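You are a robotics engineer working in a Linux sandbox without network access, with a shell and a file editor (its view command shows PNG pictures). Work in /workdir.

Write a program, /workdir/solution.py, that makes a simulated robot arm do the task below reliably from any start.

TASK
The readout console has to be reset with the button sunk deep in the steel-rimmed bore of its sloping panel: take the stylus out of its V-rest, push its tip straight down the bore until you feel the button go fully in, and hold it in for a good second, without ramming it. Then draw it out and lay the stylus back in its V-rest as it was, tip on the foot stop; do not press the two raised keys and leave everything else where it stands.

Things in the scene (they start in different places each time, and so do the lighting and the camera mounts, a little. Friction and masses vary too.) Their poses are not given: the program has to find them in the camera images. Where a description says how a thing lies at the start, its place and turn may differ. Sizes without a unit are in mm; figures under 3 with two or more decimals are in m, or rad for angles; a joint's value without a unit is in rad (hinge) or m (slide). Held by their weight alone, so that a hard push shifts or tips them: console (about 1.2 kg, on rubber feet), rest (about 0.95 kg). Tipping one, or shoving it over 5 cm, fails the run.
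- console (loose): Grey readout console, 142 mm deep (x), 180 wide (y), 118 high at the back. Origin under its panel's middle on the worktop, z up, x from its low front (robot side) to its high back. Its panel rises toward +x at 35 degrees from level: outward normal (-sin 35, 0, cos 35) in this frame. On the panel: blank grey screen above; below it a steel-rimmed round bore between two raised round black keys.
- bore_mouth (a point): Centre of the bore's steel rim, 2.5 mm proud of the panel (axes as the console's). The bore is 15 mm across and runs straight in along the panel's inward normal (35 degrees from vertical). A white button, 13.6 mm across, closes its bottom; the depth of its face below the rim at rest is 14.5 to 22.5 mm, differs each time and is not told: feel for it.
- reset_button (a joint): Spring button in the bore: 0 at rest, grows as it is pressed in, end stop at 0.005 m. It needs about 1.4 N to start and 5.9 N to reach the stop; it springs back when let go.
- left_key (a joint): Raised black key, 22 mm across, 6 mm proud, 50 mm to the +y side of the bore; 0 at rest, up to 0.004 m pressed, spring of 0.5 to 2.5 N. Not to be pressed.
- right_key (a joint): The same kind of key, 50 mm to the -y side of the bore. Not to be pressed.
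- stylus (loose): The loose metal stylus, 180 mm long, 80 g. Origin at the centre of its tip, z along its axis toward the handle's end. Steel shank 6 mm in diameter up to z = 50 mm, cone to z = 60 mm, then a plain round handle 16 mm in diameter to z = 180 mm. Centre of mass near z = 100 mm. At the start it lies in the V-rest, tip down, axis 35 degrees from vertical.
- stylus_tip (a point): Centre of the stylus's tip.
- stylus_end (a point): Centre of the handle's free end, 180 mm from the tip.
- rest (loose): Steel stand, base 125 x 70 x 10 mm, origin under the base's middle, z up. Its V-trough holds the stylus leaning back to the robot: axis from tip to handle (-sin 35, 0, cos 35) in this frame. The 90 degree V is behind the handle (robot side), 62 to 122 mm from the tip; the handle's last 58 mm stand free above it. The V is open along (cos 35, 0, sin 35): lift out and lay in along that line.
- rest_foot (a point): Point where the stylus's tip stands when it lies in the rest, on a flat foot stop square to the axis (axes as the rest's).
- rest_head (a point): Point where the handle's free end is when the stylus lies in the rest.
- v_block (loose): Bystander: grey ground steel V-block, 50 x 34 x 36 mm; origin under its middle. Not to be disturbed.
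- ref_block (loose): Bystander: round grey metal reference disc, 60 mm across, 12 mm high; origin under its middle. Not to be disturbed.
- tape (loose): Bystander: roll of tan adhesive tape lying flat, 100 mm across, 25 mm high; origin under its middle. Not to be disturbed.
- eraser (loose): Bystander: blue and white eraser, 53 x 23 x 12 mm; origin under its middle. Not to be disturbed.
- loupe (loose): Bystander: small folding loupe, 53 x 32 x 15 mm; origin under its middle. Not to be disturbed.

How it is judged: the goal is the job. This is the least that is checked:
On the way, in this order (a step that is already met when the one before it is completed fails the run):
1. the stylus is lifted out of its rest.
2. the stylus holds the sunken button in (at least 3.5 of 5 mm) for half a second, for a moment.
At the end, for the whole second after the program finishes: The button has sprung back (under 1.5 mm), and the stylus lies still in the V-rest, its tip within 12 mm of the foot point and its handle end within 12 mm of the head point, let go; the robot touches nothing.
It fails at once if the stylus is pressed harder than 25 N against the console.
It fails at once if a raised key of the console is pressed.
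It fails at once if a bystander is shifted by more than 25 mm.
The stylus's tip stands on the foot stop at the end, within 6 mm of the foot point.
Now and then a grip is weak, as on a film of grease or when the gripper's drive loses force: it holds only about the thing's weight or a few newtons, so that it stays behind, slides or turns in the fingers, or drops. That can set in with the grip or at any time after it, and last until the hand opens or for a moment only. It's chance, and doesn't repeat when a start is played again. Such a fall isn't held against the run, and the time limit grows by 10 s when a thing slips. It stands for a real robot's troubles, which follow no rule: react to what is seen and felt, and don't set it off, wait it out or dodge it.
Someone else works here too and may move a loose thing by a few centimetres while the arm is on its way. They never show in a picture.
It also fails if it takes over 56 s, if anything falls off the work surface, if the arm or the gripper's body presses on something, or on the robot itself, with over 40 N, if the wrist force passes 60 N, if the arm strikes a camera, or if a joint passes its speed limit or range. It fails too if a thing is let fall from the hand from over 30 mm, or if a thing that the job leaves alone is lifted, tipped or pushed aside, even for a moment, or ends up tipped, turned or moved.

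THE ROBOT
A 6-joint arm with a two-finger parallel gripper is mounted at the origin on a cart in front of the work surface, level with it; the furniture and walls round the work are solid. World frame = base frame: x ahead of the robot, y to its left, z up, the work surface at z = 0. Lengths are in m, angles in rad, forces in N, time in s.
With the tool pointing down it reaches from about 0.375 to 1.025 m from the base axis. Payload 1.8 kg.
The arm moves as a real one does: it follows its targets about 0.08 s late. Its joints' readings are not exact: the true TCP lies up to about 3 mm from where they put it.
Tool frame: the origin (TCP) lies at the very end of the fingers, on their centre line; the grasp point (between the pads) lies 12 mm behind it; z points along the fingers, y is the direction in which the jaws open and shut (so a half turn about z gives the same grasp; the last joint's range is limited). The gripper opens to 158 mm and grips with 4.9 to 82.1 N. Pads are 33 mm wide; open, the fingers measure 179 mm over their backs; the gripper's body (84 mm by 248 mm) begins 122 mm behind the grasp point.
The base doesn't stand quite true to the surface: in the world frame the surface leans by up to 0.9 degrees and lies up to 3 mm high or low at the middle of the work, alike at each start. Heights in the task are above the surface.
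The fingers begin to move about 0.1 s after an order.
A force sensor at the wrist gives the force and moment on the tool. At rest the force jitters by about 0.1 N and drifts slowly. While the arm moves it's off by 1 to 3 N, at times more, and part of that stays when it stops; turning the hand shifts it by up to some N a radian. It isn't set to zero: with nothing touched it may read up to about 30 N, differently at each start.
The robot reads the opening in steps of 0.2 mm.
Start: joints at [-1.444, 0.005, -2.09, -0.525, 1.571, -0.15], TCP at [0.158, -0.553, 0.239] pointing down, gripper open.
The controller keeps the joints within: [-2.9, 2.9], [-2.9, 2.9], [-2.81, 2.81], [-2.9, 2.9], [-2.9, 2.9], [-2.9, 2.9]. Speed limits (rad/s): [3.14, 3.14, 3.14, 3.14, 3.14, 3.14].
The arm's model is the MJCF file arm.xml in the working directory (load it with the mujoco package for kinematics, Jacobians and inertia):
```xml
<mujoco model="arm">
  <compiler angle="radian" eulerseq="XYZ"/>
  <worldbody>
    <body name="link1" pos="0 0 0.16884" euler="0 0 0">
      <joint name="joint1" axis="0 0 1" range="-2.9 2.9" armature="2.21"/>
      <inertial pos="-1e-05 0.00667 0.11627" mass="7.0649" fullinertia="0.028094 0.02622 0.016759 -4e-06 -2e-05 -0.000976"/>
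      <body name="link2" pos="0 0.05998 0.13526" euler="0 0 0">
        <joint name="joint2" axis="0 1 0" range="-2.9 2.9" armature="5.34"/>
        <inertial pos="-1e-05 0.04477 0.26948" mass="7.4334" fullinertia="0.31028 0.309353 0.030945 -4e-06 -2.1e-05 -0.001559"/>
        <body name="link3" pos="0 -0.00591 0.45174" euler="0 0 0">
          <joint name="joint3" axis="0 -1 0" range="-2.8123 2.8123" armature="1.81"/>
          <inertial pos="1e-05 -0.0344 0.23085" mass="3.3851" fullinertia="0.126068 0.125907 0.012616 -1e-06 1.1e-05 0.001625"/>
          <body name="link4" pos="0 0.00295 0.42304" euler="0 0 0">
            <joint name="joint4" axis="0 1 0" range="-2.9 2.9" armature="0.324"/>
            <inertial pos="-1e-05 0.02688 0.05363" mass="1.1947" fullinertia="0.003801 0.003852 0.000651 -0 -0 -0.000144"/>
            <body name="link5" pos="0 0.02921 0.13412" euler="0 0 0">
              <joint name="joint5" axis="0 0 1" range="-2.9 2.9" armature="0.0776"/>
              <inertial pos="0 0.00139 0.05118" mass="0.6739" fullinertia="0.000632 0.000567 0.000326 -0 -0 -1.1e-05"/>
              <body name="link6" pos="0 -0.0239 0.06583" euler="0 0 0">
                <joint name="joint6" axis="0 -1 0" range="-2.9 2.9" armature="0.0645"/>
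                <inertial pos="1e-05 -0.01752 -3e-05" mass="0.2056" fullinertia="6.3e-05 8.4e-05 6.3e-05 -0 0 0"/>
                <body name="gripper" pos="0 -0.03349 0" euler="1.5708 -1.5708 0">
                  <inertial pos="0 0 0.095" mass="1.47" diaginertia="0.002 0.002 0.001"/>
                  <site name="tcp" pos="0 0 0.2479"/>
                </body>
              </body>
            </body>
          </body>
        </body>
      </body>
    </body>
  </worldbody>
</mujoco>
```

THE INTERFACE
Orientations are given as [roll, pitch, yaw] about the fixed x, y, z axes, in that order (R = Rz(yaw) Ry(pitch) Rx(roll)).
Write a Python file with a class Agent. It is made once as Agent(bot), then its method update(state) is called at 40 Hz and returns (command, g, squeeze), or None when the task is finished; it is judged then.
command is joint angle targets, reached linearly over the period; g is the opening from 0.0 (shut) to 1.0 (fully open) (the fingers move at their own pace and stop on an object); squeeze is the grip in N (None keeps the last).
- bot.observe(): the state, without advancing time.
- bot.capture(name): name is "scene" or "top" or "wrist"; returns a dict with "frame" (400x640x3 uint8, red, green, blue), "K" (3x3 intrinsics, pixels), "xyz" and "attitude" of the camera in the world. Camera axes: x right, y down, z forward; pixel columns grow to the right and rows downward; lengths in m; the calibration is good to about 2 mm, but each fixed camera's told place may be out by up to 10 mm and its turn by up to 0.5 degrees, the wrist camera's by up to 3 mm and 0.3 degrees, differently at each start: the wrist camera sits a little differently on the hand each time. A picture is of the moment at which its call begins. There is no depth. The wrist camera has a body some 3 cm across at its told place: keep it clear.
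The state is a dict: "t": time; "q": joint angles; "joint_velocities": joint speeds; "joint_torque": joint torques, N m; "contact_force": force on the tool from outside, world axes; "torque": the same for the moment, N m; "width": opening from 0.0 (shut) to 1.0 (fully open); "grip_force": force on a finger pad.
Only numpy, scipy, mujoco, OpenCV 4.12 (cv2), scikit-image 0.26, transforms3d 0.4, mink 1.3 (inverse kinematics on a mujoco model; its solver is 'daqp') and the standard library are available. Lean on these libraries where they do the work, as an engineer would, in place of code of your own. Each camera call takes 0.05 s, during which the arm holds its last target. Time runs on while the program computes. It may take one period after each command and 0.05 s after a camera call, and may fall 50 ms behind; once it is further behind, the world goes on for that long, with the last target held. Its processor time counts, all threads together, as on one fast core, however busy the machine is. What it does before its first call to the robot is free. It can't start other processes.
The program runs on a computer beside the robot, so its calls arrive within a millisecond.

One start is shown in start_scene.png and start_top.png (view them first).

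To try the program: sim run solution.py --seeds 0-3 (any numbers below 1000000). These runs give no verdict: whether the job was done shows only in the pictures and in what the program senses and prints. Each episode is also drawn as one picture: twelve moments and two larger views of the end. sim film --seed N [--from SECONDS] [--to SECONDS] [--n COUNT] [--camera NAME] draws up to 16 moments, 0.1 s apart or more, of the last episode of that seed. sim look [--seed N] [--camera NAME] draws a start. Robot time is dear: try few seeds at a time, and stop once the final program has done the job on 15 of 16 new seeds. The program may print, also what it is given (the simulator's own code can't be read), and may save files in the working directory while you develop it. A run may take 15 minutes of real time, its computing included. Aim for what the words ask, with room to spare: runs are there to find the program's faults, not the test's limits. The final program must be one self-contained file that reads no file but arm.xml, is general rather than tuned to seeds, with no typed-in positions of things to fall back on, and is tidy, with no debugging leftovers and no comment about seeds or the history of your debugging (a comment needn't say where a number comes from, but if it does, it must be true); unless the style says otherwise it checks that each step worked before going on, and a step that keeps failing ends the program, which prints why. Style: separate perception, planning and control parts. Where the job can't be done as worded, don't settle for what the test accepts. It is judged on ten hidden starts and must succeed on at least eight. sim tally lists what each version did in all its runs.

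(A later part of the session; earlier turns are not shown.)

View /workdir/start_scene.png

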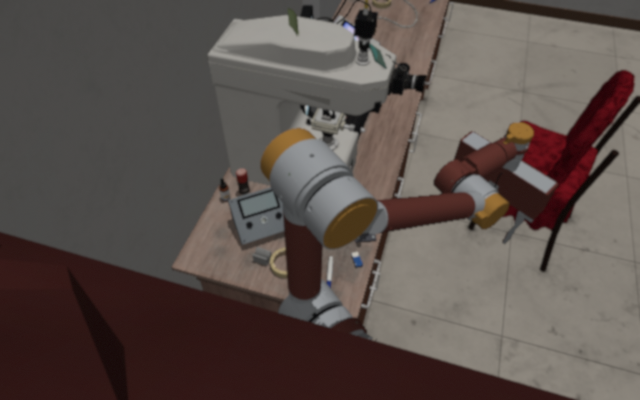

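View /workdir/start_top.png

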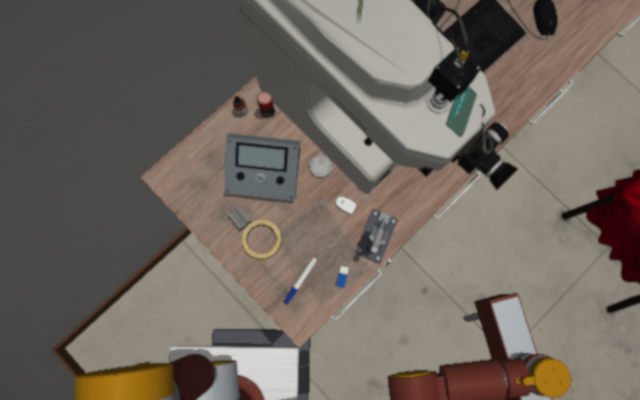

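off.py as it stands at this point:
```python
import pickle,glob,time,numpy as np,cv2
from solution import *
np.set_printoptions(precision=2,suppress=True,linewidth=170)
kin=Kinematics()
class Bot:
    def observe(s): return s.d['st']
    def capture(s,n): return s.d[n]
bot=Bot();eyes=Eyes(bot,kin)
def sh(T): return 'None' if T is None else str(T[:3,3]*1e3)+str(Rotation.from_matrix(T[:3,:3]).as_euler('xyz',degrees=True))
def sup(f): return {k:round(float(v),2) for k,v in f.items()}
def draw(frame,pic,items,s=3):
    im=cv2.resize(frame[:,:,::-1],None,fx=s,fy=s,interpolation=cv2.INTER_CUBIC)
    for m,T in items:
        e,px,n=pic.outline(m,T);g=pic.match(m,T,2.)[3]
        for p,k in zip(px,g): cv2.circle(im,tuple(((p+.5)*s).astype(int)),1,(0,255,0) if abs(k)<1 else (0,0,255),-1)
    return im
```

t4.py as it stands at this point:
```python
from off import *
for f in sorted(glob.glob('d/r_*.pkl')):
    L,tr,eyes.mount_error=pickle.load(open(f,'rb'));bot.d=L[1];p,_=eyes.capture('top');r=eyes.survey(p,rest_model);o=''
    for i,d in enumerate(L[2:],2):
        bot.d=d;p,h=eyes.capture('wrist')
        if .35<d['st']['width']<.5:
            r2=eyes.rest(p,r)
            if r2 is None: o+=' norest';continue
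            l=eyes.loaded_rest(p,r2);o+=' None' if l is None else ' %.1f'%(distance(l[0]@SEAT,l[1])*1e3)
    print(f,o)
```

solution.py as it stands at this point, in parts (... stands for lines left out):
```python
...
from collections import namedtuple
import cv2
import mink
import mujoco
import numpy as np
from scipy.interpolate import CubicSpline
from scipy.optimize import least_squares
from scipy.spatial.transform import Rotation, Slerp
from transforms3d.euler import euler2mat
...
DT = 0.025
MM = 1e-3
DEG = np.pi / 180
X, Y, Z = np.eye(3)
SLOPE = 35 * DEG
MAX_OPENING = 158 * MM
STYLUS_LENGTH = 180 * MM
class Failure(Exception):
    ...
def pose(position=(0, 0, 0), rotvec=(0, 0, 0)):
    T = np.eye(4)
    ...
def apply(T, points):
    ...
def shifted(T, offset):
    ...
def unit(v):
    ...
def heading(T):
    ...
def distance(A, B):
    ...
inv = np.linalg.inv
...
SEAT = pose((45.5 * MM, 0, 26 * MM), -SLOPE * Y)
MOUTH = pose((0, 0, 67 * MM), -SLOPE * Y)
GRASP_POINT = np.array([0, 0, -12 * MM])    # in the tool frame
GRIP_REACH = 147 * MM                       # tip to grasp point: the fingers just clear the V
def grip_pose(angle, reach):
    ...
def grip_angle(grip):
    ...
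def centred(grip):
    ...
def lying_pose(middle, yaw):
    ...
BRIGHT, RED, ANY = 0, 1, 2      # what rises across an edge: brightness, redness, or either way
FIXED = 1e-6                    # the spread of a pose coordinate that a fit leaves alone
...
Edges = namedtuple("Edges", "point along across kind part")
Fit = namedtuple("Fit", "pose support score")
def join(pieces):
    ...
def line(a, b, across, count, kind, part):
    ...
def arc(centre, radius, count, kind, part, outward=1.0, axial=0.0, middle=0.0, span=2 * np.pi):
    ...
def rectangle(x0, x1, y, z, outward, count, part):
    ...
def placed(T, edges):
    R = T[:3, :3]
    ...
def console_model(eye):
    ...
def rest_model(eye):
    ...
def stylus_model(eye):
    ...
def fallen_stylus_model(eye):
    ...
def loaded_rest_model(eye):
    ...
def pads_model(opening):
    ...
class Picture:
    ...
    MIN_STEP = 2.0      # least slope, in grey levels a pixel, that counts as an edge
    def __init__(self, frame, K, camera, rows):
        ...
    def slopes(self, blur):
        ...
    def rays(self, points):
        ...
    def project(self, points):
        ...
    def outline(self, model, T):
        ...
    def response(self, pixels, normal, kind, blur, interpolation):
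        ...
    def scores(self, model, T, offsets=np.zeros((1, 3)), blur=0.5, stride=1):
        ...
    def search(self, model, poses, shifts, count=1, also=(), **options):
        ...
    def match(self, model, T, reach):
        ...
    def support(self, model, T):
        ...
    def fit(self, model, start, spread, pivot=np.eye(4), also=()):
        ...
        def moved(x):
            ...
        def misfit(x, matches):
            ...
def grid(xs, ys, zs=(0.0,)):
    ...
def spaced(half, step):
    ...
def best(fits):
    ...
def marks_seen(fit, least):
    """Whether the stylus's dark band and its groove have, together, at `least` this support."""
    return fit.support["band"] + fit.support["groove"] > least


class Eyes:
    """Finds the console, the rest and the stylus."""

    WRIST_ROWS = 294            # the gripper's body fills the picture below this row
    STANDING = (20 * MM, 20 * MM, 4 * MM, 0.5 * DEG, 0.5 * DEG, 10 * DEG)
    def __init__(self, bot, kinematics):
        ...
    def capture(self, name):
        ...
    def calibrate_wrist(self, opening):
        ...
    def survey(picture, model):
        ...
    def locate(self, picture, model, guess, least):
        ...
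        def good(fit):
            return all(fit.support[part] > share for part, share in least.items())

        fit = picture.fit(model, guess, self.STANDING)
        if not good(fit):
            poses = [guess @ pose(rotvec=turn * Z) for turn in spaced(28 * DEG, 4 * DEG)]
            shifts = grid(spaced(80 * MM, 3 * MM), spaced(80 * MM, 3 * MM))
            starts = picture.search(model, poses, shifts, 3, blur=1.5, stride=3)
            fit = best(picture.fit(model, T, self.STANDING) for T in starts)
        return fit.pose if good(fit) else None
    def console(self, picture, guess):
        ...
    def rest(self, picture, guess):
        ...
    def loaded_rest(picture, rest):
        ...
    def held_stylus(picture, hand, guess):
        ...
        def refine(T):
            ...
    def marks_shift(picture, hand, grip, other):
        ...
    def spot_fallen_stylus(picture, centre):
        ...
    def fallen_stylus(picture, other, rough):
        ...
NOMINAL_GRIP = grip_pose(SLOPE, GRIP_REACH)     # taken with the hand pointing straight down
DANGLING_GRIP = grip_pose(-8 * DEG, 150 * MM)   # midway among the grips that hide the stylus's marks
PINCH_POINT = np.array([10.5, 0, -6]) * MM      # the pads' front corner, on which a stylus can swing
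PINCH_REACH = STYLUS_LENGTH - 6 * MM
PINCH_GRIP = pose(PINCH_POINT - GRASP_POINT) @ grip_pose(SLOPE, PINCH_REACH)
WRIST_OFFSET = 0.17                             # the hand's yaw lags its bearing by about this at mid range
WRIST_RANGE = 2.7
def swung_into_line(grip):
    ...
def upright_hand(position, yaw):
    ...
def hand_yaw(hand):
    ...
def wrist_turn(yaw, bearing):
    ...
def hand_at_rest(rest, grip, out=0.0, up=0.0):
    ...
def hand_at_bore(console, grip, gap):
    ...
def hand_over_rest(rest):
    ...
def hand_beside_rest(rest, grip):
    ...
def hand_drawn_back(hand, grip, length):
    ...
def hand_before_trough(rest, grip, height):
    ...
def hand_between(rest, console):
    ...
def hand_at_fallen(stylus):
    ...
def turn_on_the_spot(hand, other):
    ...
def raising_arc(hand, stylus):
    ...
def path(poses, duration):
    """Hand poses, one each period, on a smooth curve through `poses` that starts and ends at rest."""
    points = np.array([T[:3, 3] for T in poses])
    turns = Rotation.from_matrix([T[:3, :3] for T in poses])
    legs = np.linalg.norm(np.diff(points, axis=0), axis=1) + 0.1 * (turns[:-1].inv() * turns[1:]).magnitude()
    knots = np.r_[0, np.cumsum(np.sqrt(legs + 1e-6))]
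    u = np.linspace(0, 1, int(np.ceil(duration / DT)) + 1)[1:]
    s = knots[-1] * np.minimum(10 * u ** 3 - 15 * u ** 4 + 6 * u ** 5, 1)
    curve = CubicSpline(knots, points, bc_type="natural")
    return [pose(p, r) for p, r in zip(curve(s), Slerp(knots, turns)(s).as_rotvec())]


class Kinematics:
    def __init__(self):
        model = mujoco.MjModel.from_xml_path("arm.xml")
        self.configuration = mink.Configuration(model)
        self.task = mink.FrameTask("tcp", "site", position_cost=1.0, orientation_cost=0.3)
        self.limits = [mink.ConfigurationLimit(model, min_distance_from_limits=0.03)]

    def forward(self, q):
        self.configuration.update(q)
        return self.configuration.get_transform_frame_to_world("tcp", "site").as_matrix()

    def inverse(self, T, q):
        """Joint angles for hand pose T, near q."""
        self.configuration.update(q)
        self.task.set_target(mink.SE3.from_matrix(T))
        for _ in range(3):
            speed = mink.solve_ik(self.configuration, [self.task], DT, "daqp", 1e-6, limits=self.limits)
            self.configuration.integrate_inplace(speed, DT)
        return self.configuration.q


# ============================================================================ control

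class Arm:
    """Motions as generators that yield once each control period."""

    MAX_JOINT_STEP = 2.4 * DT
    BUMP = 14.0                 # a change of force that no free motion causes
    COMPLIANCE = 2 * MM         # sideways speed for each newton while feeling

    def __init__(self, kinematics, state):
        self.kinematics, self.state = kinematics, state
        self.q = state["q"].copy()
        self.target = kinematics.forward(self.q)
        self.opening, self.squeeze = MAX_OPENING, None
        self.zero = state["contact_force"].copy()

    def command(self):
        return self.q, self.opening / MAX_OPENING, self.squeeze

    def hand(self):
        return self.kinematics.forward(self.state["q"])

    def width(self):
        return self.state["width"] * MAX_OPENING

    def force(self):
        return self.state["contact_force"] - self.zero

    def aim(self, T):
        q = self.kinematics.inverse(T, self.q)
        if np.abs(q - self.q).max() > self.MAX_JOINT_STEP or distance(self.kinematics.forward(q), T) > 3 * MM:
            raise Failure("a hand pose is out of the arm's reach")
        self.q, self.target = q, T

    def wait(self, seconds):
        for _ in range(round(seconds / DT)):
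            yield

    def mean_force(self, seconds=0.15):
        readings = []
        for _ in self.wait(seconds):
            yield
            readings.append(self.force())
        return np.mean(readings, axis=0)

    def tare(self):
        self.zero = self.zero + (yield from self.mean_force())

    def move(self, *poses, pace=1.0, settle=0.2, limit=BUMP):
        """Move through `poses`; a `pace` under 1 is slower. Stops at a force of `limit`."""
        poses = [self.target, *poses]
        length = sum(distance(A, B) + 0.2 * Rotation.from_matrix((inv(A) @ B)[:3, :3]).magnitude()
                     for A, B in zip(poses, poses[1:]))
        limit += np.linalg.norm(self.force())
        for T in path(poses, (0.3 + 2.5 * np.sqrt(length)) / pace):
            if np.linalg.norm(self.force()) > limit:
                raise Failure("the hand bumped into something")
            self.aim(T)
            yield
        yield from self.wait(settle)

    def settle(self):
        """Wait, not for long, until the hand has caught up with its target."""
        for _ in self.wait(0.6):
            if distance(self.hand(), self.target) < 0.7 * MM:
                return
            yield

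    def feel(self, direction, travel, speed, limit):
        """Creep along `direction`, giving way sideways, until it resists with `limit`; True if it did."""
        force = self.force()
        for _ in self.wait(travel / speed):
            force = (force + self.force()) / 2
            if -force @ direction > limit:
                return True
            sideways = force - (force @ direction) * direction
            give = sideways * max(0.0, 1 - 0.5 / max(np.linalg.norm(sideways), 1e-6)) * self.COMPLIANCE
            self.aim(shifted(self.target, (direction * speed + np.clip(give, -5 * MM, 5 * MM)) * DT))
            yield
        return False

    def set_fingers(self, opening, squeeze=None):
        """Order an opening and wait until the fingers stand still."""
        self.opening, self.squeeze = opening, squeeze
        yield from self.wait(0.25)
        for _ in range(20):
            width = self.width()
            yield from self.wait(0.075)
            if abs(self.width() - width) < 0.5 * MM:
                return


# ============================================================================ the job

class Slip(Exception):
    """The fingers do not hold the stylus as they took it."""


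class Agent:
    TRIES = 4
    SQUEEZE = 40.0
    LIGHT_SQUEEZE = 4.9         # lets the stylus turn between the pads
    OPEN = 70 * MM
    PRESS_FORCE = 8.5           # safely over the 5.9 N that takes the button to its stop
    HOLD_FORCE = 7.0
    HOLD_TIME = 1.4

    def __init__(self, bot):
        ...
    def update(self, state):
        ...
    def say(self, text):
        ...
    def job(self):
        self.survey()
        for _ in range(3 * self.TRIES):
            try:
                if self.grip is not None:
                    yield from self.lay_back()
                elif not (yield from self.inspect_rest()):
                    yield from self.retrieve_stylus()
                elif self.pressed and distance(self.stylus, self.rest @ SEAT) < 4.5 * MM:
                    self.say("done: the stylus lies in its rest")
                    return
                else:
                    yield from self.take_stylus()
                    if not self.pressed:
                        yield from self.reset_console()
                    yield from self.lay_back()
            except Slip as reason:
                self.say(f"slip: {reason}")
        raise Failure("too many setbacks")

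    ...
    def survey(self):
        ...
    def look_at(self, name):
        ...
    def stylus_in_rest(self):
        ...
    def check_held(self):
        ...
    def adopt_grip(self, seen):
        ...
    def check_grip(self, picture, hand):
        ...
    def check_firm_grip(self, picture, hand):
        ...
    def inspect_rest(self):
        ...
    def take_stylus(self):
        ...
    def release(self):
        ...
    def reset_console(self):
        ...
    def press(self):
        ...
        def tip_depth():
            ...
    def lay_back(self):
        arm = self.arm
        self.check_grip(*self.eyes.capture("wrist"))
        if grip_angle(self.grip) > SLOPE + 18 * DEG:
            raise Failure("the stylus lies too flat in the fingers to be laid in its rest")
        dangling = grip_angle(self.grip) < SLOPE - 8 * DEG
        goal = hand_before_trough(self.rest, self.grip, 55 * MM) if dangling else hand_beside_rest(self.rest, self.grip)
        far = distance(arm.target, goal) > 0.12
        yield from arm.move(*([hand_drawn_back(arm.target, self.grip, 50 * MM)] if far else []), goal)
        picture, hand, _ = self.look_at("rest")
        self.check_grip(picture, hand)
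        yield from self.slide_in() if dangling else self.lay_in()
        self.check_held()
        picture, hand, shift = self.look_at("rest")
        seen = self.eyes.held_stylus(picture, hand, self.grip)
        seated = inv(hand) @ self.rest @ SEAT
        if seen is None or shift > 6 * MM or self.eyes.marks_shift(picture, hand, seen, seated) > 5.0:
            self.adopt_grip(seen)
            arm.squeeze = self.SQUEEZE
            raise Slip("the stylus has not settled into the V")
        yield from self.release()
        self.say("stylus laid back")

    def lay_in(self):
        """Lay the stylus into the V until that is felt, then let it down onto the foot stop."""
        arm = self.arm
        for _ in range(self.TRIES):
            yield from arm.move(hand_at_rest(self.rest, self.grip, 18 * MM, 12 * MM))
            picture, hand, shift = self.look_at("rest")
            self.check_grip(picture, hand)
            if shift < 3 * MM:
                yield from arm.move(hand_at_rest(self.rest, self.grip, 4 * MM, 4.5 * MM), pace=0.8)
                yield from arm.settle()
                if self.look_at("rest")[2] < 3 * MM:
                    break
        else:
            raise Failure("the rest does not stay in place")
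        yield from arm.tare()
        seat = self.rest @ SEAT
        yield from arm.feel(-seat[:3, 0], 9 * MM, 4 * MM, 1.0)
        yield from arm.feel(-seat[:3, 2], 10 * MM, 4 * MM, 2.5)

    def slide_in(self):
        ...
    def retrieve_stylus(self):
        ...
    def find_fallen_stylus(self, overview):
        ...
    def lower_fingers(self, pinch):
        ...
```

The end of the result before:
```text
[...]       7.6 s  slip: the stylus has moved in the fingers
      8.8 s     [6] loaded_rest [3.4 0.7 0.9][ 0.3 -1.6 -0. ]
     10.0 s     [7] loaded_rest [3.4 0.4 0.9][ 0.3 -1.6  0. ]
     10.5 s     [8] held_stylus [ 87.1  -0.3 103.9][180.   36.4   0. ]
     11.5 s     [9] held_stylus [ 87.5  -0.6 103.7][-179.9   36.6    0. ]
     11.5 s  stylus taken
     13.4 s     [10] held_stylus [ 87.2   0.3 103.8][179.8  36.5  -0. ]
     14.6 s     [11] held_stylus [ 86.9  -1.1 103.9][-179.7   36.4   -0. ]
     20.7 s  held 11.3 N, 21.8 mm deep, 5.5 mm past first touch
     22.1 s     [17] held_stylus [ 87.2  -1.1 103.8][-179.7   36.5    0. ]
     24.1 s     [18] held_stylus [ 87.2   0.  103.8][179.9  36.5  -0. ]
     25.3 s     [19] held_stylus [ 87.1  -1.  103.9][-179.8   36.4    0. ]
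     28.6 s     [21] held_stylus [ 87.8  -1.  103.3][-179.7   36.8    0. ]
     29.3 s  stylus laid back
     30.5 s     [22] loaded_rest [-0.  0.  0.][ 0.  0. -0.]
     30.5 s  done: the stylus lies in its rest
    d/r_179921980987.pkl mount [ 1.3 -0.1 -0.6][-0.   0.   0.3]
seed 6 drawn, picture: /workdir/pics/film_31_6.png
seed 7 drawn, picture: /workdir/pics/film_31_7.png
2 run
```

```bash
cd /workdir; cat > t7.py <<'E'
from off import *
ims=[]
for f in ('d/r_179921754223.pkl','d/r_179921779377.pkl'):
    L,tr,eyes.mount_error=pickle.load(open(f,'rb'));bot.d=L[1];p,_=eyes.capture('top');r=eyes.survey(p,rest_model)
    bot.d=L[3];p,h=eyes.capture('wrist');r2=eyes.rest(p,r);print(sh(r),sh(r2),sup(p.support(rest_model,r2)))
    bot.d=L[2];p2,h=eyes.capture('wrist');r3=eyes.rest(p2,r);r3=eyes.loaded_rest(p2,r3)[0];r3=eyes.rest(p,r3);print(sh(r3),sup(p.support(rest_model,r3)),[sh(x) for x in eyes.loaded_rest(p,r3)])
    ims.append(draw(L[3]['wrist']['frame'],p,[(loaded_rest_model,r2)],5)[500:1500,1250:1750])
cv2.imwrite('m.png',np.hstack(ims))
E
python t7.py
```

View /workdir/m.png

```text
[ 446.25 -248.5    -0.  ][  0.    0.  -35.2] [ 458.51 -248.34    1.06][ -1.41   3.96 -34.59] {'base': 0.65, 'screws': 0.57}
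[ 459.25 -248.82   -6.12][  0.94  -0.24 -33.91] {'base': 0.75, 'screws': 0.75} ['[ 459.24 -248.94   -5.02][  0.84  -0.18 -33.99]', '[ 496.69 -274.65   21.12][  1.03 -35.17 -34.58]']
[ 430.47 -289.22   -0.  ][  0.     0.   -43.98] [ 433.02 -295.55   -4.99][ -0.06   0.1  -43.96] {'base': 0.77, 'screws': 0.75}
[ 433.07 -295.64   -6.02][  0.68  -0.32 -43.69] {'base': 0.78, 'screws': 0.78} ['[ 433.1  -295.76   -4.72][  0.99  -0.11 -43.8 ]', '[ 465.59 -327.54   21.37][  1.21 -35.1  -44.5 ]']
```

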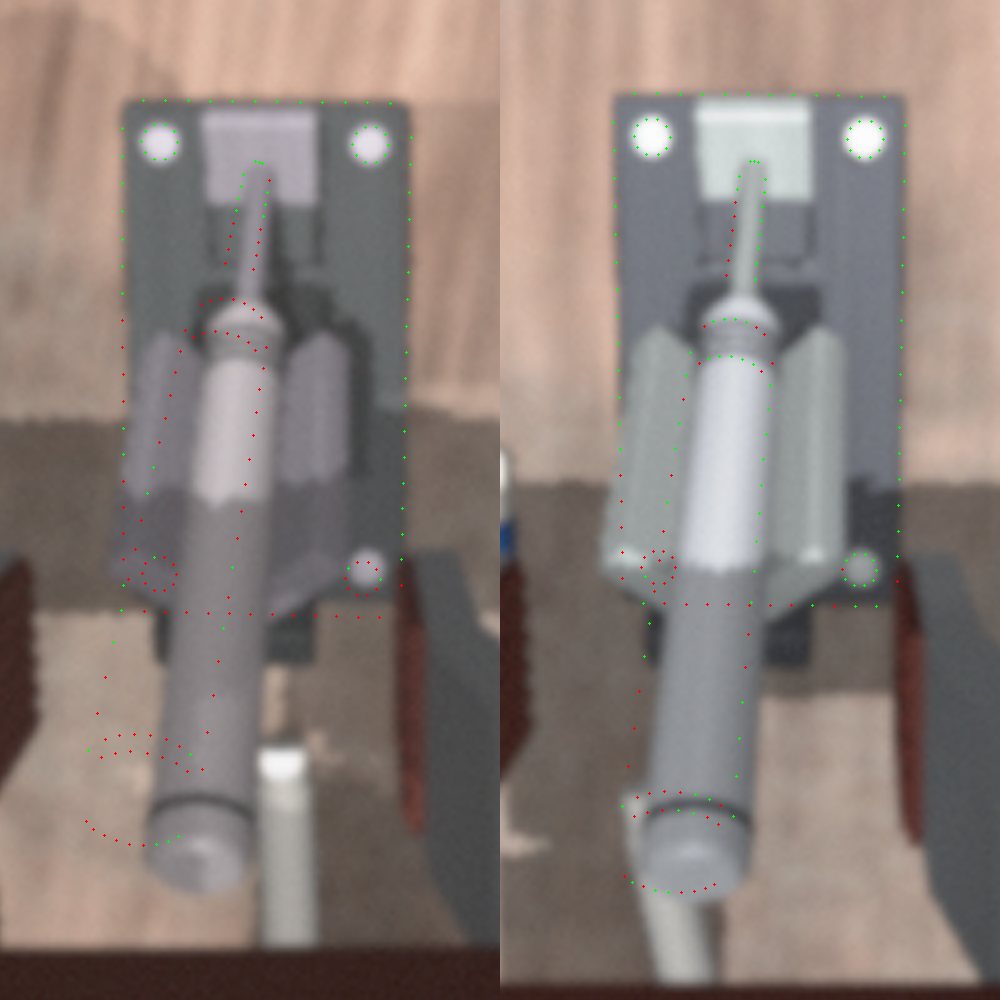

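```bash
cd /workdir; python - <<'E'
s=open('solution.py').read()
s=s.replace('''            return all(fit.support[part] > share for part, share in least.items())

        fit = picture.fit(model, guess, self.STANDING)
        if not good(fit):''','''            upright = fit.pose[2, 2] > np.cos(2.5 * DEG)
            return upright and all(fit.support[part] > share for part, share in least.items())

        fit = picture.fit(model, guess, self.STANDING)
        if not good(fit) or distance(fit.pose, guess) > 2 * MM:''')
s=s.replace('''            fit = best(picture.fit(model, T, self.STANDING) for T in starts)
        return fit.pose if good''','''            fit = best([fit, *(picture.fit(model, T, self.STANDING) for T in starts)])
            fit = picture.fit(model, fit.pose, self.STANDING)
        return fit.pose if good''')
s=s.replace("4 * MM, 0.5 * DEG, 0.5 * DEG, 10 * DEG)","4 * MM, 0.15 * DEG, 0.15 * DEG, 10 * DEG)")
s=s.replace("seen, seated) > 5.0","seen, seated) > 9.0").replace("-seat[:3, 0], 9 * MM, 4 * MM, 1.0","-seat[:3, 0], 6.5 * MM, 4 * MM, 1.0")
s=s.replace('''                elif self.pressed and distance(self.stylus, self.rest @ SEAT) < 4.5 * MM:
                    self.say("done: the stylus lies in its rest")
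                    return
''','''                elif self.pressed and distance(self.stylus, self.rest @ SEAT) < 4.5 * MM:
                    self.say("done: the stylus lies in its rest")
                    return
                elif self.pressed and self.arm.state["t"] > self.LAST_RESEAT:
                    raise Failure("the stylus lies askew in its rest, and no time is left to lay it in again")
''')
s=s.replace('''    HOLD_TIME = 1.4
''','''    HOLD_TIME = 1.4
    LAST_RESEAT = 52.0          # later than this, taking and laying back again overruns even a slip's extra time
''')
open('solution.py','w').write(s)
E
OMP_NUM_THREADS=1 python t4.py; cat solution.py
```

```text
d/r_179921746851.pkl  0.0
d/r_179921747290.pkl  0.0 0.0
d/r_179921753620.pkl  0.0 0.0 1.9
d/r_179921754223.pkl  0.0 0.0 3.6
d/r_179921768112.pkl  0.0 0.0 0.0
d/r_179921768322.pkl  0.0 0.0 0.0
d/r_179921769358.pkl  0.0 0.0 0.0
d/r_179921771027.pkl  0.0 0.0 4.1
d/r_179921776822.pkl  0.0 0.0 0.0
d/r_179921777961.pkl  0.0 0.0 3.5
d/r_179921779377.pkl  0.0 1.8 0.0
d/r_179921783643.pkl  0.0 0.0 0.0 0.0 0.0 5.7
d/r_179921834091.pkl  0.0 0.0 0.0
d/r_179921835462.pkl  0.0 0.0 0.0
d/r_179921835665.pkl  1.1 0.0 0.0
d/r_179921843069.pkl  0.0 0.0 0.0 0.0 0.0 0.0 0.0
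d/r_179921859326.pkl  0.0 0.0 0.0 0.0 0.0
d/r_179921871480.pkl  0.0 0.0 None None None None
d/r_179921887782.pkl  0.0 0.0
d/r_179921925588.pkl  0.0 0.0 0.0 3.5 0.0
d/r_179921928454.pkl  0.0 0.0 0.0 0.0 0.0 0.0 0.0
d/r_179921939282.pkl  0.0 0.0 None None None None
d/r_179921939737.pkl  0.0 0.0 None None None None
d/r_179921954227.pkl  0.0 0.0 None None None None
d/r_179921962456.pkl  0.0 0.0 None None None None 5.4 5.2 5.6 5.4
d/r_179921980987.pkl  0.0 0.0 4.1 3.6 0.0
"""Reset the console's sunken button with the stylus, then lay the stylus back in its V-rest.

Perception fits edge models of the things to camera pictures, planning turns the poses found
into hand poses, control moves the arm and feels for contact, and Agent runs the job step by step.
Poses are 4x4 matrices; units are m, rad, N and s, except in the edge models (mm).
"""
from collections import namedtuple

import cv2
import mink
import mujoco
import numpy as np
from scipy.interpolate import CubicSpline
from scipy.optimize import least_squares
from scipy.spatial.transform import Rotation, Slerp
from transforms3d.euler import euler2mat

cv2.setNumThreads(1)

DT = 0.025
MM = 1e-3
DEG = np.pi / 180
X, Y, Z = np.eye(3)
SLOPE = 35 * DEG
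MAX_OPENING = 158 * MM
STYLUS_LENGTH = 180 * MM


class Failure(Exception):
    """The job cannot go on."""


def pose(position=(0, 0, 0), rotvec=(0, 0, 0)):
    T = np.eye(4)
    T[:3, :3] = cv2.Rodrigues(np.asarray(rotvec, float))[0]
    T[:3, 3] = position
    return T


def apply(T, points):
    return np.asarray(points) @ T[:3, :3].T + T[:3, 3]


def shifted(T, offset):
    return pose(offset) @ T


def unit(v):
    return v / np.linalg.norm(v, axis=-1, keepdims=True)


def heading(T):
    """Yaw of a frame whose y axis is level."""
    return np.arctan2(-T[0, 1], T[1, 1])


def distance(A, B):
    return np.linalg.norm(A[:3, 3] - B[:3, 3])


inv = np.linalg.inv

# The stylus's frame when it lies in the rest (x along the V's opening, z along the stylus), and
# the bore's frame at its mouth (x up the panel, z outward) over the console's footprint.
SEAT = pose((45.5 * MM, 0, 26 * MM), -SLOPE * Y)
MOUTH = pose((0, 0, 67 * MM), -SLOPE * Y)

GRASP_POINT = np.array([0, 0, -12 * MM])    # in the tool frame
GRIP_REACH = 147 * MM                       # tip to grasp point: the fingers just clear the V


def grip_pose(angle, reach):
    """A stylus in the tool frame, `angle` from the fingers, its tip `reach` from the grasp point."""
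    return pose(GRASP_POINT, np.pi * X) @ pose(rotvec=-angle * Y) @ pose(-reach * Z)


def grip_angle(grip):
    return np.arctan2(-grip[0, 2], -grip[2, 2])


def centred(grip):
    """The same grip with the stylus in the plane midway between the pads, where closing puts it."""
    return pose(grip[:3, 3] * (1, 0, 1)) @ pose(rotvec=np.pi * X) @ pose(rotvec=-grip_angle(grip) * Y)


def lying_pose(middle, yaw):
    """A stylus flat on the worktop, its middle over `middle`, its tip toward `yaw`, its x up."""
    return pose(middle + 8 * MM * Z, yaw * Z) @ pose(STYLUS_LENGTH / 2 * X, -np.pi / 2 * Y)


# ============================================================================ perception

BRIGHT, RED, ANY = 0, 1, 2      # what rises across an edge: brightness, redness, or either way
FIXED = 1e-6                    # the spread of a pose coordinate that a fit leaves alone

# Edge samples: place, direction along the edge, direction across it, kind, and the part's name.
Edges = namedtuple("Edges", "point along across kind part")
Fit = namedtuple("Fit", "pose support score")


def join(pieces):
    return Edges(*(np.concatenate(column) for column in zip(*pieces)))


def line(a, b, across, count, kind, part):
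    a, b = np.array(a, float), np.array(b, float)
    share = (np.arange(count)[:, None] + 1) / (count + 1)
    return Edges((a + share * (b - a)) * MM, np.tile(unit(b - a), (count, 1)),
                 np.tile(np.array(across, float), (count, 1)), np.full(count, kind), np.full(count, part))


def arc(centre, radius, count, kind, part, outward=1.0, axial=0.0, middle=0.0, span=2 * np.pi):
    """Part of a circle about z; `outward` and `axial` make up the direction across it."""
    angle = middle + span * ((np.arange(count) + 0.5) / count - 0.5)
    radial = np.c_[np.cos(angle), np.sin(angle), np.zeros(count)]
    return Edges((np.array(centre) + radius * radial) * MM, np.cross(Z, radial),
                 outward * radial + axial * Z, np.full(count, kind), np.full(count, part))


def rectangle(x0, x1, y, z, outward, count, part):
    corners = [(x0, -y, z), (x1, -y, z), (x1, y, z), (x0, y, z), (x0, -y, z)]
    return join(line(a, b, outward * side, count, BRIGHT, part)
                for a, b, side in zip(corners, corners[1:], (-Y, X, Y, -X)))


def placed(T, edges):
    R = T[:3, :3]
    return edges._replace(point=apply(T, edges.point), along=edges.along @ R.T, across=edges.across @ R.T)


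# Each model gives the edges seen from `eye`, the camera's place in the thing's frame.

def console_model(eye):
    return placed(MOUTH, join([
        rectangle(29.8, 80.6, 56.6, 2.0, -1, 10, "bezel"),
        rectangle(22.0, 87.9, 65.0, -0.3, 1, 10, "bezel"),
        arc((-1.2, 50, 0.7), 11.3, 14, BRIGHT, "keys"),
        arc((-1.2, -50, 0.7), 11.3, 14, BRIGHT, "keys"),
        arc((0, 0, 0), 11.6, 20, BRIGHT, "rim", outward=-1)]))


def rest_model(eye):
    pieces = [arc((x, y, 12.4), 4.3, 10, BRIGHT, "screws", outward=-1)
              for x in (-52.4, 52.4) for y in (-25.3, 25.3)]
    for side in (-1, 1):
        z = 0 if side * eye[1] > 35 * MM else 10
        pieces.append(line((-62.5, side * 34.8, z), (62.5, side * 34.8, z), side * Y, 18, RED, "base"))
        z = 0 if side * eye[0] > 62.5 * MM else 10
        pieces.append(line((side * 62.5, -35, z), (side * 62.5, 35, z), side * X, 12, RED, "base"))
    return join(pieces)


def stylus_model(eye):
    facing = np.arctan2(eye[1], eye[0])
    beside = np.array([-np.sin(facing), np.cos(facing), 0])
    pieces = []
    for side in (-beside, beside):
        pieces.append(line(8 * side + 62 * Z, 8 * side + 178 * Z, side, 16, ANY, "handle"))
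        pieces.append(line(3 * side, 3 * side + 48 * Z, side, 8, ANY, "shank"))
    for z, axial, part in ((67, -1, "band"), (78, 1, "band"), (173, -1, "groove"), (176, 1, "groove")):
        pieces.append(arc((0, 0, z), 8, 7, BRIGHT, part, 0, axial, facing, 110 * DEG))
    far_side = facing + np.pi if eye[2] > STYLUS_LENGTH else facing
    pieces.append(arc((0, 0, 180), 7.6, 9, ANY, "cap", middle=far_side, span=130 * DEG))
    pieces.append(arc((0, 0, 2.5), 2.4, 3, ANY, "shank", middle=facing, span=60 * DEG))
    return join(pieces)


def fallen_stylus_model(eye):
    """Only the outline, grey against the wood."""
    side = unit(np.cross(Z, eye))
    pieces = [line(-3 * side, 3 * side, -Z, 2, RED, "ends"),
              line(180 * Z - 8 * side, 180 * Z + 8 * side, Z, 4, RED, "ends")]
    for out in (-side, side):
        pieces += [line(3 * out, 3 * out + 50 * Z, out, 8, RED, "shank"),
                   line(3 * out + 50 * Z, 8 * out + 60 * Z, out, 2, RED, "shank"),
                   line(8 * out + 60 * Z, 8 * out + 180 * Z, out, 14, RED, "handle")]
    return join(pieces)


def loaded_rest_model(eye):
    return join([rest_model(eye), placed(SEAT, stylus_model(apply(inv(SEAT), eye)))])


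def pads_model(opening):
    """The borders between the red pads and the grey fingers, in the tool frame."""
    pieces = []
    for side in (-1, 1):
        y = side * (opening / MM / 2 + 2.6)
        pieces.append(line((-16, y, -45.5), (16, y, -45.5), -side * Y, 14, RED, "pads"))
        pieces.append(line((16.5, y, -45.5), (16.5, y, 0), -X, 10, RED, "pads"))
    edges = join(pieces)
    return lambda eye: edges


class Picture:
    """A camera frame with its calibration, and the fitting of edge models to it."""

    MIN_STEP = 2.0      # least slope, in grey levels a pixel, that counts as an edge

    def __init__(self, frame, K, camera, rows):
        """`camera` is the camera's pose; only the first `rows` rows show the scene."""
        self.K, self.camera = K, camera
        rgb = frame[:rows].astype(np.float32)
        self.planes = cv2.merge([rgb.mean(axis=2), 1.5 * (rgb[..., 0] - rgb[..., 1])])
        self._slopes = {}

    def slopes(self, blur):
        if blur not in self._slopes:
            smooth = cv2.GaussianBlur(self.planes, (0, 0), blur)
            self._slopes[blur] = np.dstack([cv2.Sobel(smooth, -1, dx, 1 - dx, scale=1 / 8) for dx in (1, 0)])
        return self._slopes[blur]

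    def rays(self, points):
        return (points - self.camera[:3, 3]) @ self.camera[:3, :3] @ self.K.T

    def project(self, points):
        h = self.rays(points)
        return h[..., :2] / h[..., 2:]

    def outline(self, model, T):
        """The model's edges for pose T, with their pixels and their normals in the picture."""
        edges = model(apply(inv(T), self.camera[:3, 3]))
        world = placed(T, edges)
        pixel = self.project(world.point)
        along = self.project(world.point + MM * world.along) - pixel
        across = self.project(world.point + MM * world.across) - pixel
        normal = unit(along[:, ::-1] * (-1, 1))
        normal *= np.where(np.sum(normal * across, axis=1) < 0, -1, 1)[:, None]
        return edges, pixel, normal

    def response(self, pixels, normal, kind, blur, interpolation):
        """Slope across each edge sample (rows) at each of its trial pixels (columns)."""
        g = cv2.remap(self.slopes(blur), pixels.astype(np.float32, copy=False), None, interpolation)
        nx, ny = normal.astype(np.float32).T[:, :, None]
        bright, red = g[..., 0] * nx + g[..., 2] * ny, g[..., 1] * nx + g[..., 3] * ny
        out = np.where(kind[:, None] == BRIGHT, bright, red)
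        either = kind == ANY
        out[either] = np.hypot(bright[either], red[either])
        return out

    def scores(self, model, T, offsets=np.zeros((1, 3)), blur=0.5, stride=1):
        """How well the model fits at T shifted by each world offset; every part weighs the same."""
        edges, _, normal = self.outline(model, T)
        point, kind, part, normal = (a[::stride] for a in (edges.point, edges.kind, edges.part, normal))
        moves = (offsets @ self.camera[:3, :3] @ self.K.T).astype(np.float32)
        h = self.rays(apply(T, point)).astype(np.float32)[:, None] + moves
        slope = self.response(h[..., :2] / h[..., 2:], normal, kind, blur, cv2.INTER_LINEAR)
        _, index, size = np.unique(part, return_inverse=True, return_counts=True)
        return (1 / size[index] / len(size)).astype(np.float32) @ (slope / (np.abs(slope) + 4))

    def search(self, model, poses, shifts, count=1, also=(), **options):
        """The `count` best of `poses`, each at the best of the `shifts` along its own axes.

        `also` are more pictures of the same thing."""
        found = []
        for T in poses:
            offsets = shifts @ T[:3, :3].T
            scores = sum(picture.scores(model, T, offsets, **options) for picture in (self, *also))
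            found.append((scores.max(), shifted(T, offsets[scores.argmax()])))
        return [T for _, T in sorted(found, key=lambda item: -item[0])[:count]]

    def match(self, model, T, reach):
        """For each edge sample the picture's edge within `reach` pixels across it, if any."""
        edges, pixel, normal = self.outline(model, T)
        steps = np.arange(-reach, reach + 0.01, 0.25)
        slope = self.response(pixel[:, None] + normal[:, None] * steps[:, None], normal, edges.kind,
                              0.5, cv2.INTER_CUBIC)
        peak = (slope[:, 1:-1] > slope[:, :-2]) & (slope[:, 1:-1] >= slope[:, 2:])
        merit = np.where(peak, slope[:, 1:-1], 0) * np.exp(-(steps[1:-1] / reach) ** 2)
        index, rows = merit.argmax(axis=1) + 1, np.arange(len(pixel))
        before, top, after = (slope[rows, index + k] for k in (-1, 0, 1))
        gap = steps[index] + 0.125 * (before - after) / np.minimum(before - 2 * top + after, -1e-6)
        seen = peak[rows, index - 1] & (top > self.MIN_STEP)
        return edges, pixel + gap[:, None] * normal, normal, np.where(seen, gap, np.inf)

    def support(self, model, T):
        """For each part, the share of its edge samples that the picture bears out."""
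        edges, _, _, gap = self.match(model, T, 2.0)
        return {str(part): np.mean(np.abs(gap[edges.part == part]) < 1.0) for part in np.unique(edges.part)}

    def fit(self, model, start, spread, pivot=np.eye(4), also=()):
        """Refine a pose. `spread` is how far off it may be (3 shifts, 3 turns) in the frame `pivot`."""
        spread, before, after = np.array(spread), start @ pivot, inv(pivot)

        def moved(x):
            return before @ pose(*np.split(x * spread, 2)) @ after

        def misfit(x, matches):
            T = moved(x)
            gaps = [np.sum((picture.project(apply(T, edges.point)) - target) * normal, axis=1)[np.isfinite(gap)]
                    for picture, (edges, target, normal, gap) in matches]
            return np.concatenate([*gaps, 0.5 * x])

        x = np.zeros(6)
        for reach in (3.0, 2.0, 1.5):
            matches = [(picture, picture.match(model, moved(x), reach)) for picture in (self, *also)]
            x = least_squares(misfit, x, args=(matches,), loss="soft_l1", f_scale=0.15 * reach,
                              xtol=1e-3, ftol=1e-3, max_nfev=15).x
        return Fit(moved(x), self.support(model, moved(x)), self.scores(model, moved(x))[0])


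def grid(xs, ys, zs=(0.0,)):
    return np.stack(np.meshgrid(xs, ys, zs), axis=-1).reshape(-1, 3)


def spaced(half, step):
    return np.arange(-round(half / step), round(half / step) + 1) * step


def best(fits):
    return max(fits, key=lambda fit: fit.score)


def marks_seen(fit, least):
    """Whether the stylus's dark band and its groove have, together, at `least` this support."""
    return fit.support["band"] + fit.support["groove"] > least


class Eyes:
    """Finds the console, the rest and the stylus."""

    WRIST_ROWS = 294            # the gripper's body fills the picture below this row
    STANDING = (20 * MM, 20 * MM, 4 * MM, 0.15 * DEG, 0.15 * DEG, 10 * DEG)

    def __init__(self, bot, kinematics):
        self.bot, self.kinematics = bot, kinematics
        self.mount_error = np.eye(4)

    def capture(self, name):
        """A picture, and the hand's pose at that moment."""
        hand = self.kinematics.forward(self.bot.observe()["q"])
< truncated lines 358-712 >
...  kinematics = Kinematics()
        self.eyes = Eyes(bot, kinematics)
        self.arm = Arm(kinematics, bot.observe())
        self.console = self.rest = None
        self.stylus = None          # as last seen in the rest
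        self.grip = None            # the stylus in the tool frame, while it is held
        self.seen_grip = None       # the same as the wrist camera sees it, to tell a slip by
        self.pressed = False
        self.steps = self.job()

    def update(self, state):
        self.arm.state = state
        try:
            next(self.steps)
        except StopIteration:
            return None
        except Failure as reason:
            self.say(f"giving up: {reason}")
            return None
        return self.arm.command()

    def say(self, text):
        print(f"{self.arm.state['t']:5.1f} s  {text}")

    def job(self):
        self.survey()
        for _ in range(3 * self.TRIES):
            try:
                if self.grip is not None:
                    yield from self.lay_back()
                elif not (yield from self.inspect_rest()):
                    yield from self.retrieve_stylus()
                elif self.pressed and distance(self.stylus, self.rest @ SEAT) < 4.5 * MM:
                    self.say("done: the stylus lies in its rest")
                    return
                elif self.pressed and self.arm.state["t"] > self.LAST_RESEAT:
                    raise Failure("the stylus lies askew in its rest, and no time is left to lay it in again")
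                else:
                    yield from self.take_stylus()
                    if not self.pressed:
                        yield from self.reset_console()
                    yield from self.lay_back()
            except Slip as reason:
                self.say(f"slip: {reason}")
        raise Failure("too many setbacks")

    # -------------------------------------------------------------------- looking

    def survey(self):
        if not any(self.eyes.calibrate_wrist(self.arm.width()) for _ in range(self.TRIES)):
            raise Failure("the wrist camera does not see the finger pads")
        for _ in range(self.TRIES):
            picture, _ = self.eyes.capture("top")
            self.console, self.rest = (self.eyes.survey(picture, model) for model in (console_model, rest_model))
            if self.console is not None and self.rest is not None:
                return
        raise Failure("the top camera does not show both the console and the rest")

    def look_at(self, name):
        """Update the "console" or the "rest"; returns the picture, the hand's pose and the thing's shift."""
        for _ in range(self.TRIES):
            picture, hand = self.eyes.capture("wrist")
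            before = getattr(self, name)
            found = getattr(self.eyes, name)(picture, before)
            if found is not None:
                setattr(self, name, found)
                return picture, hand, distance(found, before)
        raise Failure(f"the wrist camera does not find the {name}")

    def stylus_in_rest(self):
        for _ in range(self.TRIES):
            picture, _, _ = self.look_at("rest")
            found = self.eyes.loaded_rest(picture, self.rest)
            if found is not None:
                self.rest, self.stylus = found
                return True
        return False

    def check_held(self):
        if self.arm.width() < 10 * MM:
            self.grip = None
            raise Slip("the stylus has left the hand")

    def adopt_grip(self, seen):
        self.seen_grip = seen
        self.grip = DANGLING_GRIP if seen is None else centred(seen)

    def check_grip(self, picture, hand):
        self.check_held()
        before = self.seen_grip
        seen = self.eyes.held_stylus(picture, hand, self.grip if before is None else before)
        if seen is None and before is None:
            return
        if seen is None or before is None or self.eyes.marks_shift(picture, hand, seen, before) > 1.6:
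            self.adopt_grip(seen)
            raise Slip("the stylus has moved in the fingers")

    def check_firm_grip(self, picture, hand):
        self.check_grip(picture, hand)
        if self.arm.state["grip_force"] < self.SQUEEZE / 2:
            raise Slip("the grip has lost its force")

    # -------------------------------------------------------------------- taking the stylus

    def inspect_rest(self):
        """With the hand empty, go over the rest; returns whether the stylus lies in it."""
        arm = self.arm
        arm.opening = self.OPEN
        rise = hand_over_rest(self.rest)[2, 3] - arm.target[2, 3]
        via = [shifted(arm.target, rise * Z)] if rise > 20 * MM else []
        yield from arm.move(*via, hand_over_rest(self.rest))
        return self.stylus_in_rest()

    def take_stylus(self):
        arm = self.arm
        for _ in range(self.TRIES):
            if distance(arm.target, hand_over_rest(self.rest)) > 20 * MM:
                yield from self.inspect_rest()
            planned = self.rest
            yield from arm.move(hand_at_rest(planned, NOMINAL_GRIP))
            yield from arm.settle()
            if self.stylus_in_rest() and distance(self.rest, planned) < 3 * MM:
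                break
        else:
            raise Failure("the stylus does not stay where it was seen")
        yield from arm.set_fingers(0.0, self.SQUEEZE)
        self.check_held()
        gripping = arm.target
        picture, hand = self.eyes.capture("wrist")
        self.grip = centred(inv(hand) @ self.stylus)
        self.seen_grip = self.eyes.held_stylus(picture, hand, self.grip)
        try:
            if self.seen_grip is None or self.eyes.marks_shift(picture, hand, self.seen_grip, self.grip) > 3.0:
                raise Slip("the stylus was knocked out of line as the fingers closed")
            yield from arm.move(hand_at_rest(self.rest, self.grip, 10 * MM, 6 * MM))
            self.check_firm_grip(*self.eyes.capture("wrist"))
        except Slip:
            yield from arm.tare()
            way_back = gripping[:3, 3] - arm.target[:3, 3]
            if np.linalg.norm(way_back) > MM:
                yield from arm.feel(unit(way_back), np.linalg.norm(way_back), 10 * MM, 1.5)
            yield from self.release()
            raise
        self.say("stylus taken")

    def release(self):
        yield from self.arm.set_fingers(self.OPEN)
        self.grip = None

    # -------------------------------------------------------------------- pressing the button

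    def reset_console(self):
        arm = self.arm
        yield from arm.move(hand_beside_rest(self.rest, self.grip), hand_at_bore(self.console, self.grip, 60 * MM))
        picture, hand, _ = self.look_at("console")
        self.check_firm_grip(picture, hand)
        for _ in range(self.TRIES):
            yield from arm.move(hand_at_bore(self.console, self.grip, 16 * MM))
            picture, hand, shift = self.look_at("console")
            self.check_firm_grip(picture, hand)
            if shift < 3 * MM:
                yield from arm.move(hand_at_bore(self.console, self.grip, 9 * MM), settle=0.1)
                yield from arm.settle()
                outside = arm.target
                self.pressed = yield from self.press()
                yield from arm.move(outside, pace=0.6, settle=0.1)
                if self.pressed:
                    return
            yield from arm.move(hand_drawn_back(arm.target, self.grip, 25 * MM))
            picture, hand, _ = self.look_at("console")
            self.check_firm_grip(picture, hand)
        raise Failure("the stylus does not get the button in")

    def press(self):
        """Feel down the bore to the button's end stop and hold it there; returns whether that worked."""
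        arm = self.arm
        mouth = self.console @ MOUTH
        axis = mouth[:3, 2]

        def tip_depth():
            return -apply(inv(mouth), (arm.hand() @ self.grip)[:3, 3])[2]

        yield from arm.tare()
        touch, held, next_look = tip_depth(), 0.0, -np.inf
        for _ in arm.wait(10.0):
            push, depth = arm.force() @ axis, tip_depth()
            if push < 1.0:
                touch = depth
            if next_look < depth < MM:
                next_look = depth + 2 * MM
                if self.look_at("console")[2] > 3 * MM:
                    self.say("the console has been moved")
                    return False
            if np.linalg.norm(arm.force()) > 2.5 and depth < 9 * MM:
                self.say("the tip missed the bore")
                return False
            if depth > 34 * MM or depth - touch > 10 * MM:
                break
            if push > self.PRESS_FORCE or (held and push > self.HOLD_FORCE):
                held += DT
                if held >= self.HOLD_TIME:
                    self.say(f"held {push:.1f} N, {depth / MM:.1f} mm deep, {(depth - touch) / MM:.1f} mm past first touch")
                    return depth - touch > 4 * MM
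            else:
                held = 0.0
                speed = np.interp(push, (1.0, 5.0), (10 * MM, 3.5 * MM))
                arm.aim(shifted(arm.target, -axis * speed * DT))
            yield
        self.say("no end stop was felt")
        return False

    # -------------------------------------------------------------------- laying the stylus back

    def lay_back(self):
        arm = self.arm
        self.check_grip(*self.eyes.capture("wrist"))
        if grip_angle(self.grip) > SLOPE + 18 * DEG:
            raise Failure("the stylus lies too flat in the fingers to be laid in its rest")
        dangling = grip_angle(self.grip) < SLOPE - 8 * DEG
        goal = hand_before_trough(self.rest, self.grip, 55 * MM) if dangling else hand_beside_rest(self.rest, self.grip)
        far = distance(arm.target, goal) > 0.12
        yield from arm.move(*([hand_drawn_back(arm.target, self.grip, 50 * MM)] if far else []), goal)
        picture, hand, _ = self.look_at("rest")
        self.check_grip(picture, hand)
        yield from self.slide_in() if dangling else self.lay_in()
        self.check_held()
        picture, hand, shift = self.look_at("rest")
        seen = self.eyes.held_stylus(picture, hand, self.grip)
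        seated = inv(hand) @ self.rest @ SEAT
        if seen is None or shift > 6 * MM or self.eyes.marks_shift(picture, hand, seen, seated) > 9.0:
            self.adopt_grip(seen)
            arm.squeeze = self.SQUEEZE
            raise Slip("the stylus has not settled into the V")
        yield from self.release()
        self.say("stylus laid back")

    def lay_in(self):
        """Lay the stylus into the V until that is felt, then let it down onto the foot stop."""
        arm = self.arm
        for _ in range(self.TRIES):
            yield from arm.move(hand_at_rest(self.rest, self.grip, 18 * MM, 12 * MM))
            picture, hand, shift = self.look_at("rest")
            self.check_grip(picture, hand)
            if shift < 3 * MM:
                yield from arm.move(hand_at_rest(self.rest, self.grip, 4 * MM, 4.5 * MM), pace=0.8)
                yield from arm.settle()
                if self.look_at("rest")[2] < 3 * MM:
                    break
        else:
            raise Failure("the rest does not stay in place")
        yield from arm.tare()
        seat = self.rest @ SEAT
        yield from arm.feel(-seat[:3, 0], 6.5 * MM, 4 * MM, 1.0)
        yield from arm.feel(-seat[:3, 2], 10 * MM, 4 * MM, 2.5)

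    def slide_in(self):
        """Draw a dangling stylus's tip into the V, which swings it back into line, and slide it down."""
        arm = self.arm
        arm.squeeze = self.LIGHT_SQUEEZE
        yield from arm.move(hand_before_trough(self.rest, self.grip, 0.0), settle=0)
        yield from arm.move(hand_at_rest(self.rest, swung_into_line(self.grip), 0, 78 * MM), pace=0.8)
        self.check_held()
        self.adopt_grip(self.eyes.held_stylus(*self.eyes.capture("wrist"), NOMINAL_GRIP))
        if abs(grip_angle(self.grip) - SLOPE) > 10 * DEG:
            arm.squeeze = self.SQUEEZE
            raise Slip("the V has not swung the stylus into line")
        yield from arm.move(hand_at_rest(self.rest, swung_into_line(self.grip), 2 * MM, 10 * MM), pace=0.8)
        yield from arm.feel(-(self.rest @ SEAT)[:3, 2], 18 * MM, 8 * MM, 3.0)

    # -------------------------------------------------------------------- after a drop

    def retrieve_stylus(self):
        """Pinch a fallen stylus by its end and raise that, so that it swings to the rest's slope."""
        arm = self.arm
        self.say("the stylus is not in its rest: looking for it on the worktop")
        overview = hand_between(self.rest, self.console)
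        stylus = yield from self.find_fallen_stylus(overview)
        yield from self.lower_fingers(hand_at_fallen(stylus))
        yield from arm.set_fingers(0.0, self.LIGHT_SQUEEZE)
        if arm.width() < 10 * MM:
            raise Failure("the fingers missed the fallen stylus")
        yield from arm.move(*raising_arc(arm.target, stylus), pace=0.8, settle=0)
        yield from arm.set_fingers(0.0, self.SQUEEZE)
        self.check_held()
        self.adopt_grip(self.eyes.held_stylus(*self.eyes.capture("wrist"), PINCH_GRIP))
        self.say("stylus picked up")
        high = shifted(overview, 40 * MM * Z)
        lifted = shifted(arm.target, (high[2, 3] - arm.target[2, 3]) * Z)
        yield from arm.move(lifted, *turn_on_the_spot(high, lifted)[::-1], high)

    def find_fallen_stylus(self, overview):
        arm = self.arm
        arm.opening = MAX_OPENING
        yield from arm.move(overview)
        middle = (self.rest + self.console)[:3, 3] / 2
        rough = self.eyes.spot_fallen_stylus(self.eyes.capture("wrist")[0], middle)
        if rough is None:
            raise Failure("the stylus is neither in its rest nor seen lying on the worktop")
        arm.opening = 28 * MM
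        above = shifted(hand_at_fallen(rough), 0.17 * Z)
        yield from arm.move(*turn_on_the_spot(overview, above), above @ pose(55 * MM * Y))
        aside, _ = self.eyes.capture("wrist")
        yield from arm.move(above)
        stylus = self.eyes.fallen_stylus(self.eyes.capture("wrist")[0], aside, rough)
        if stylus is None:
            raise Failure("a closer look does not show the fallen stylus")
        return stylus

    def lower_fingers(self, pinch):
        """Feel down to `pinch`, a little to either side of it if a finger lands on something."""
        arm = self.arm
        for side in (0, 4.5 * MM, -4.5 * MM):
            yield from arm.move(shifted(pinch @ pose(side * Y), 28 * MM * Z))
            yield from arm.tare()
            touched = yield from arm.feel(-Z, 28 * MM, 16 * MM, 2.0)
            if arm.target[2, 3] < pinch[2, 3] + 3 * MM:
                yield from arm.move(shifted(arm.target, (3 * MM if touched else 0) * Z), settle=0)
                return
        raise Failure("something is in the way of the fingers beside the fallen stylus")
```

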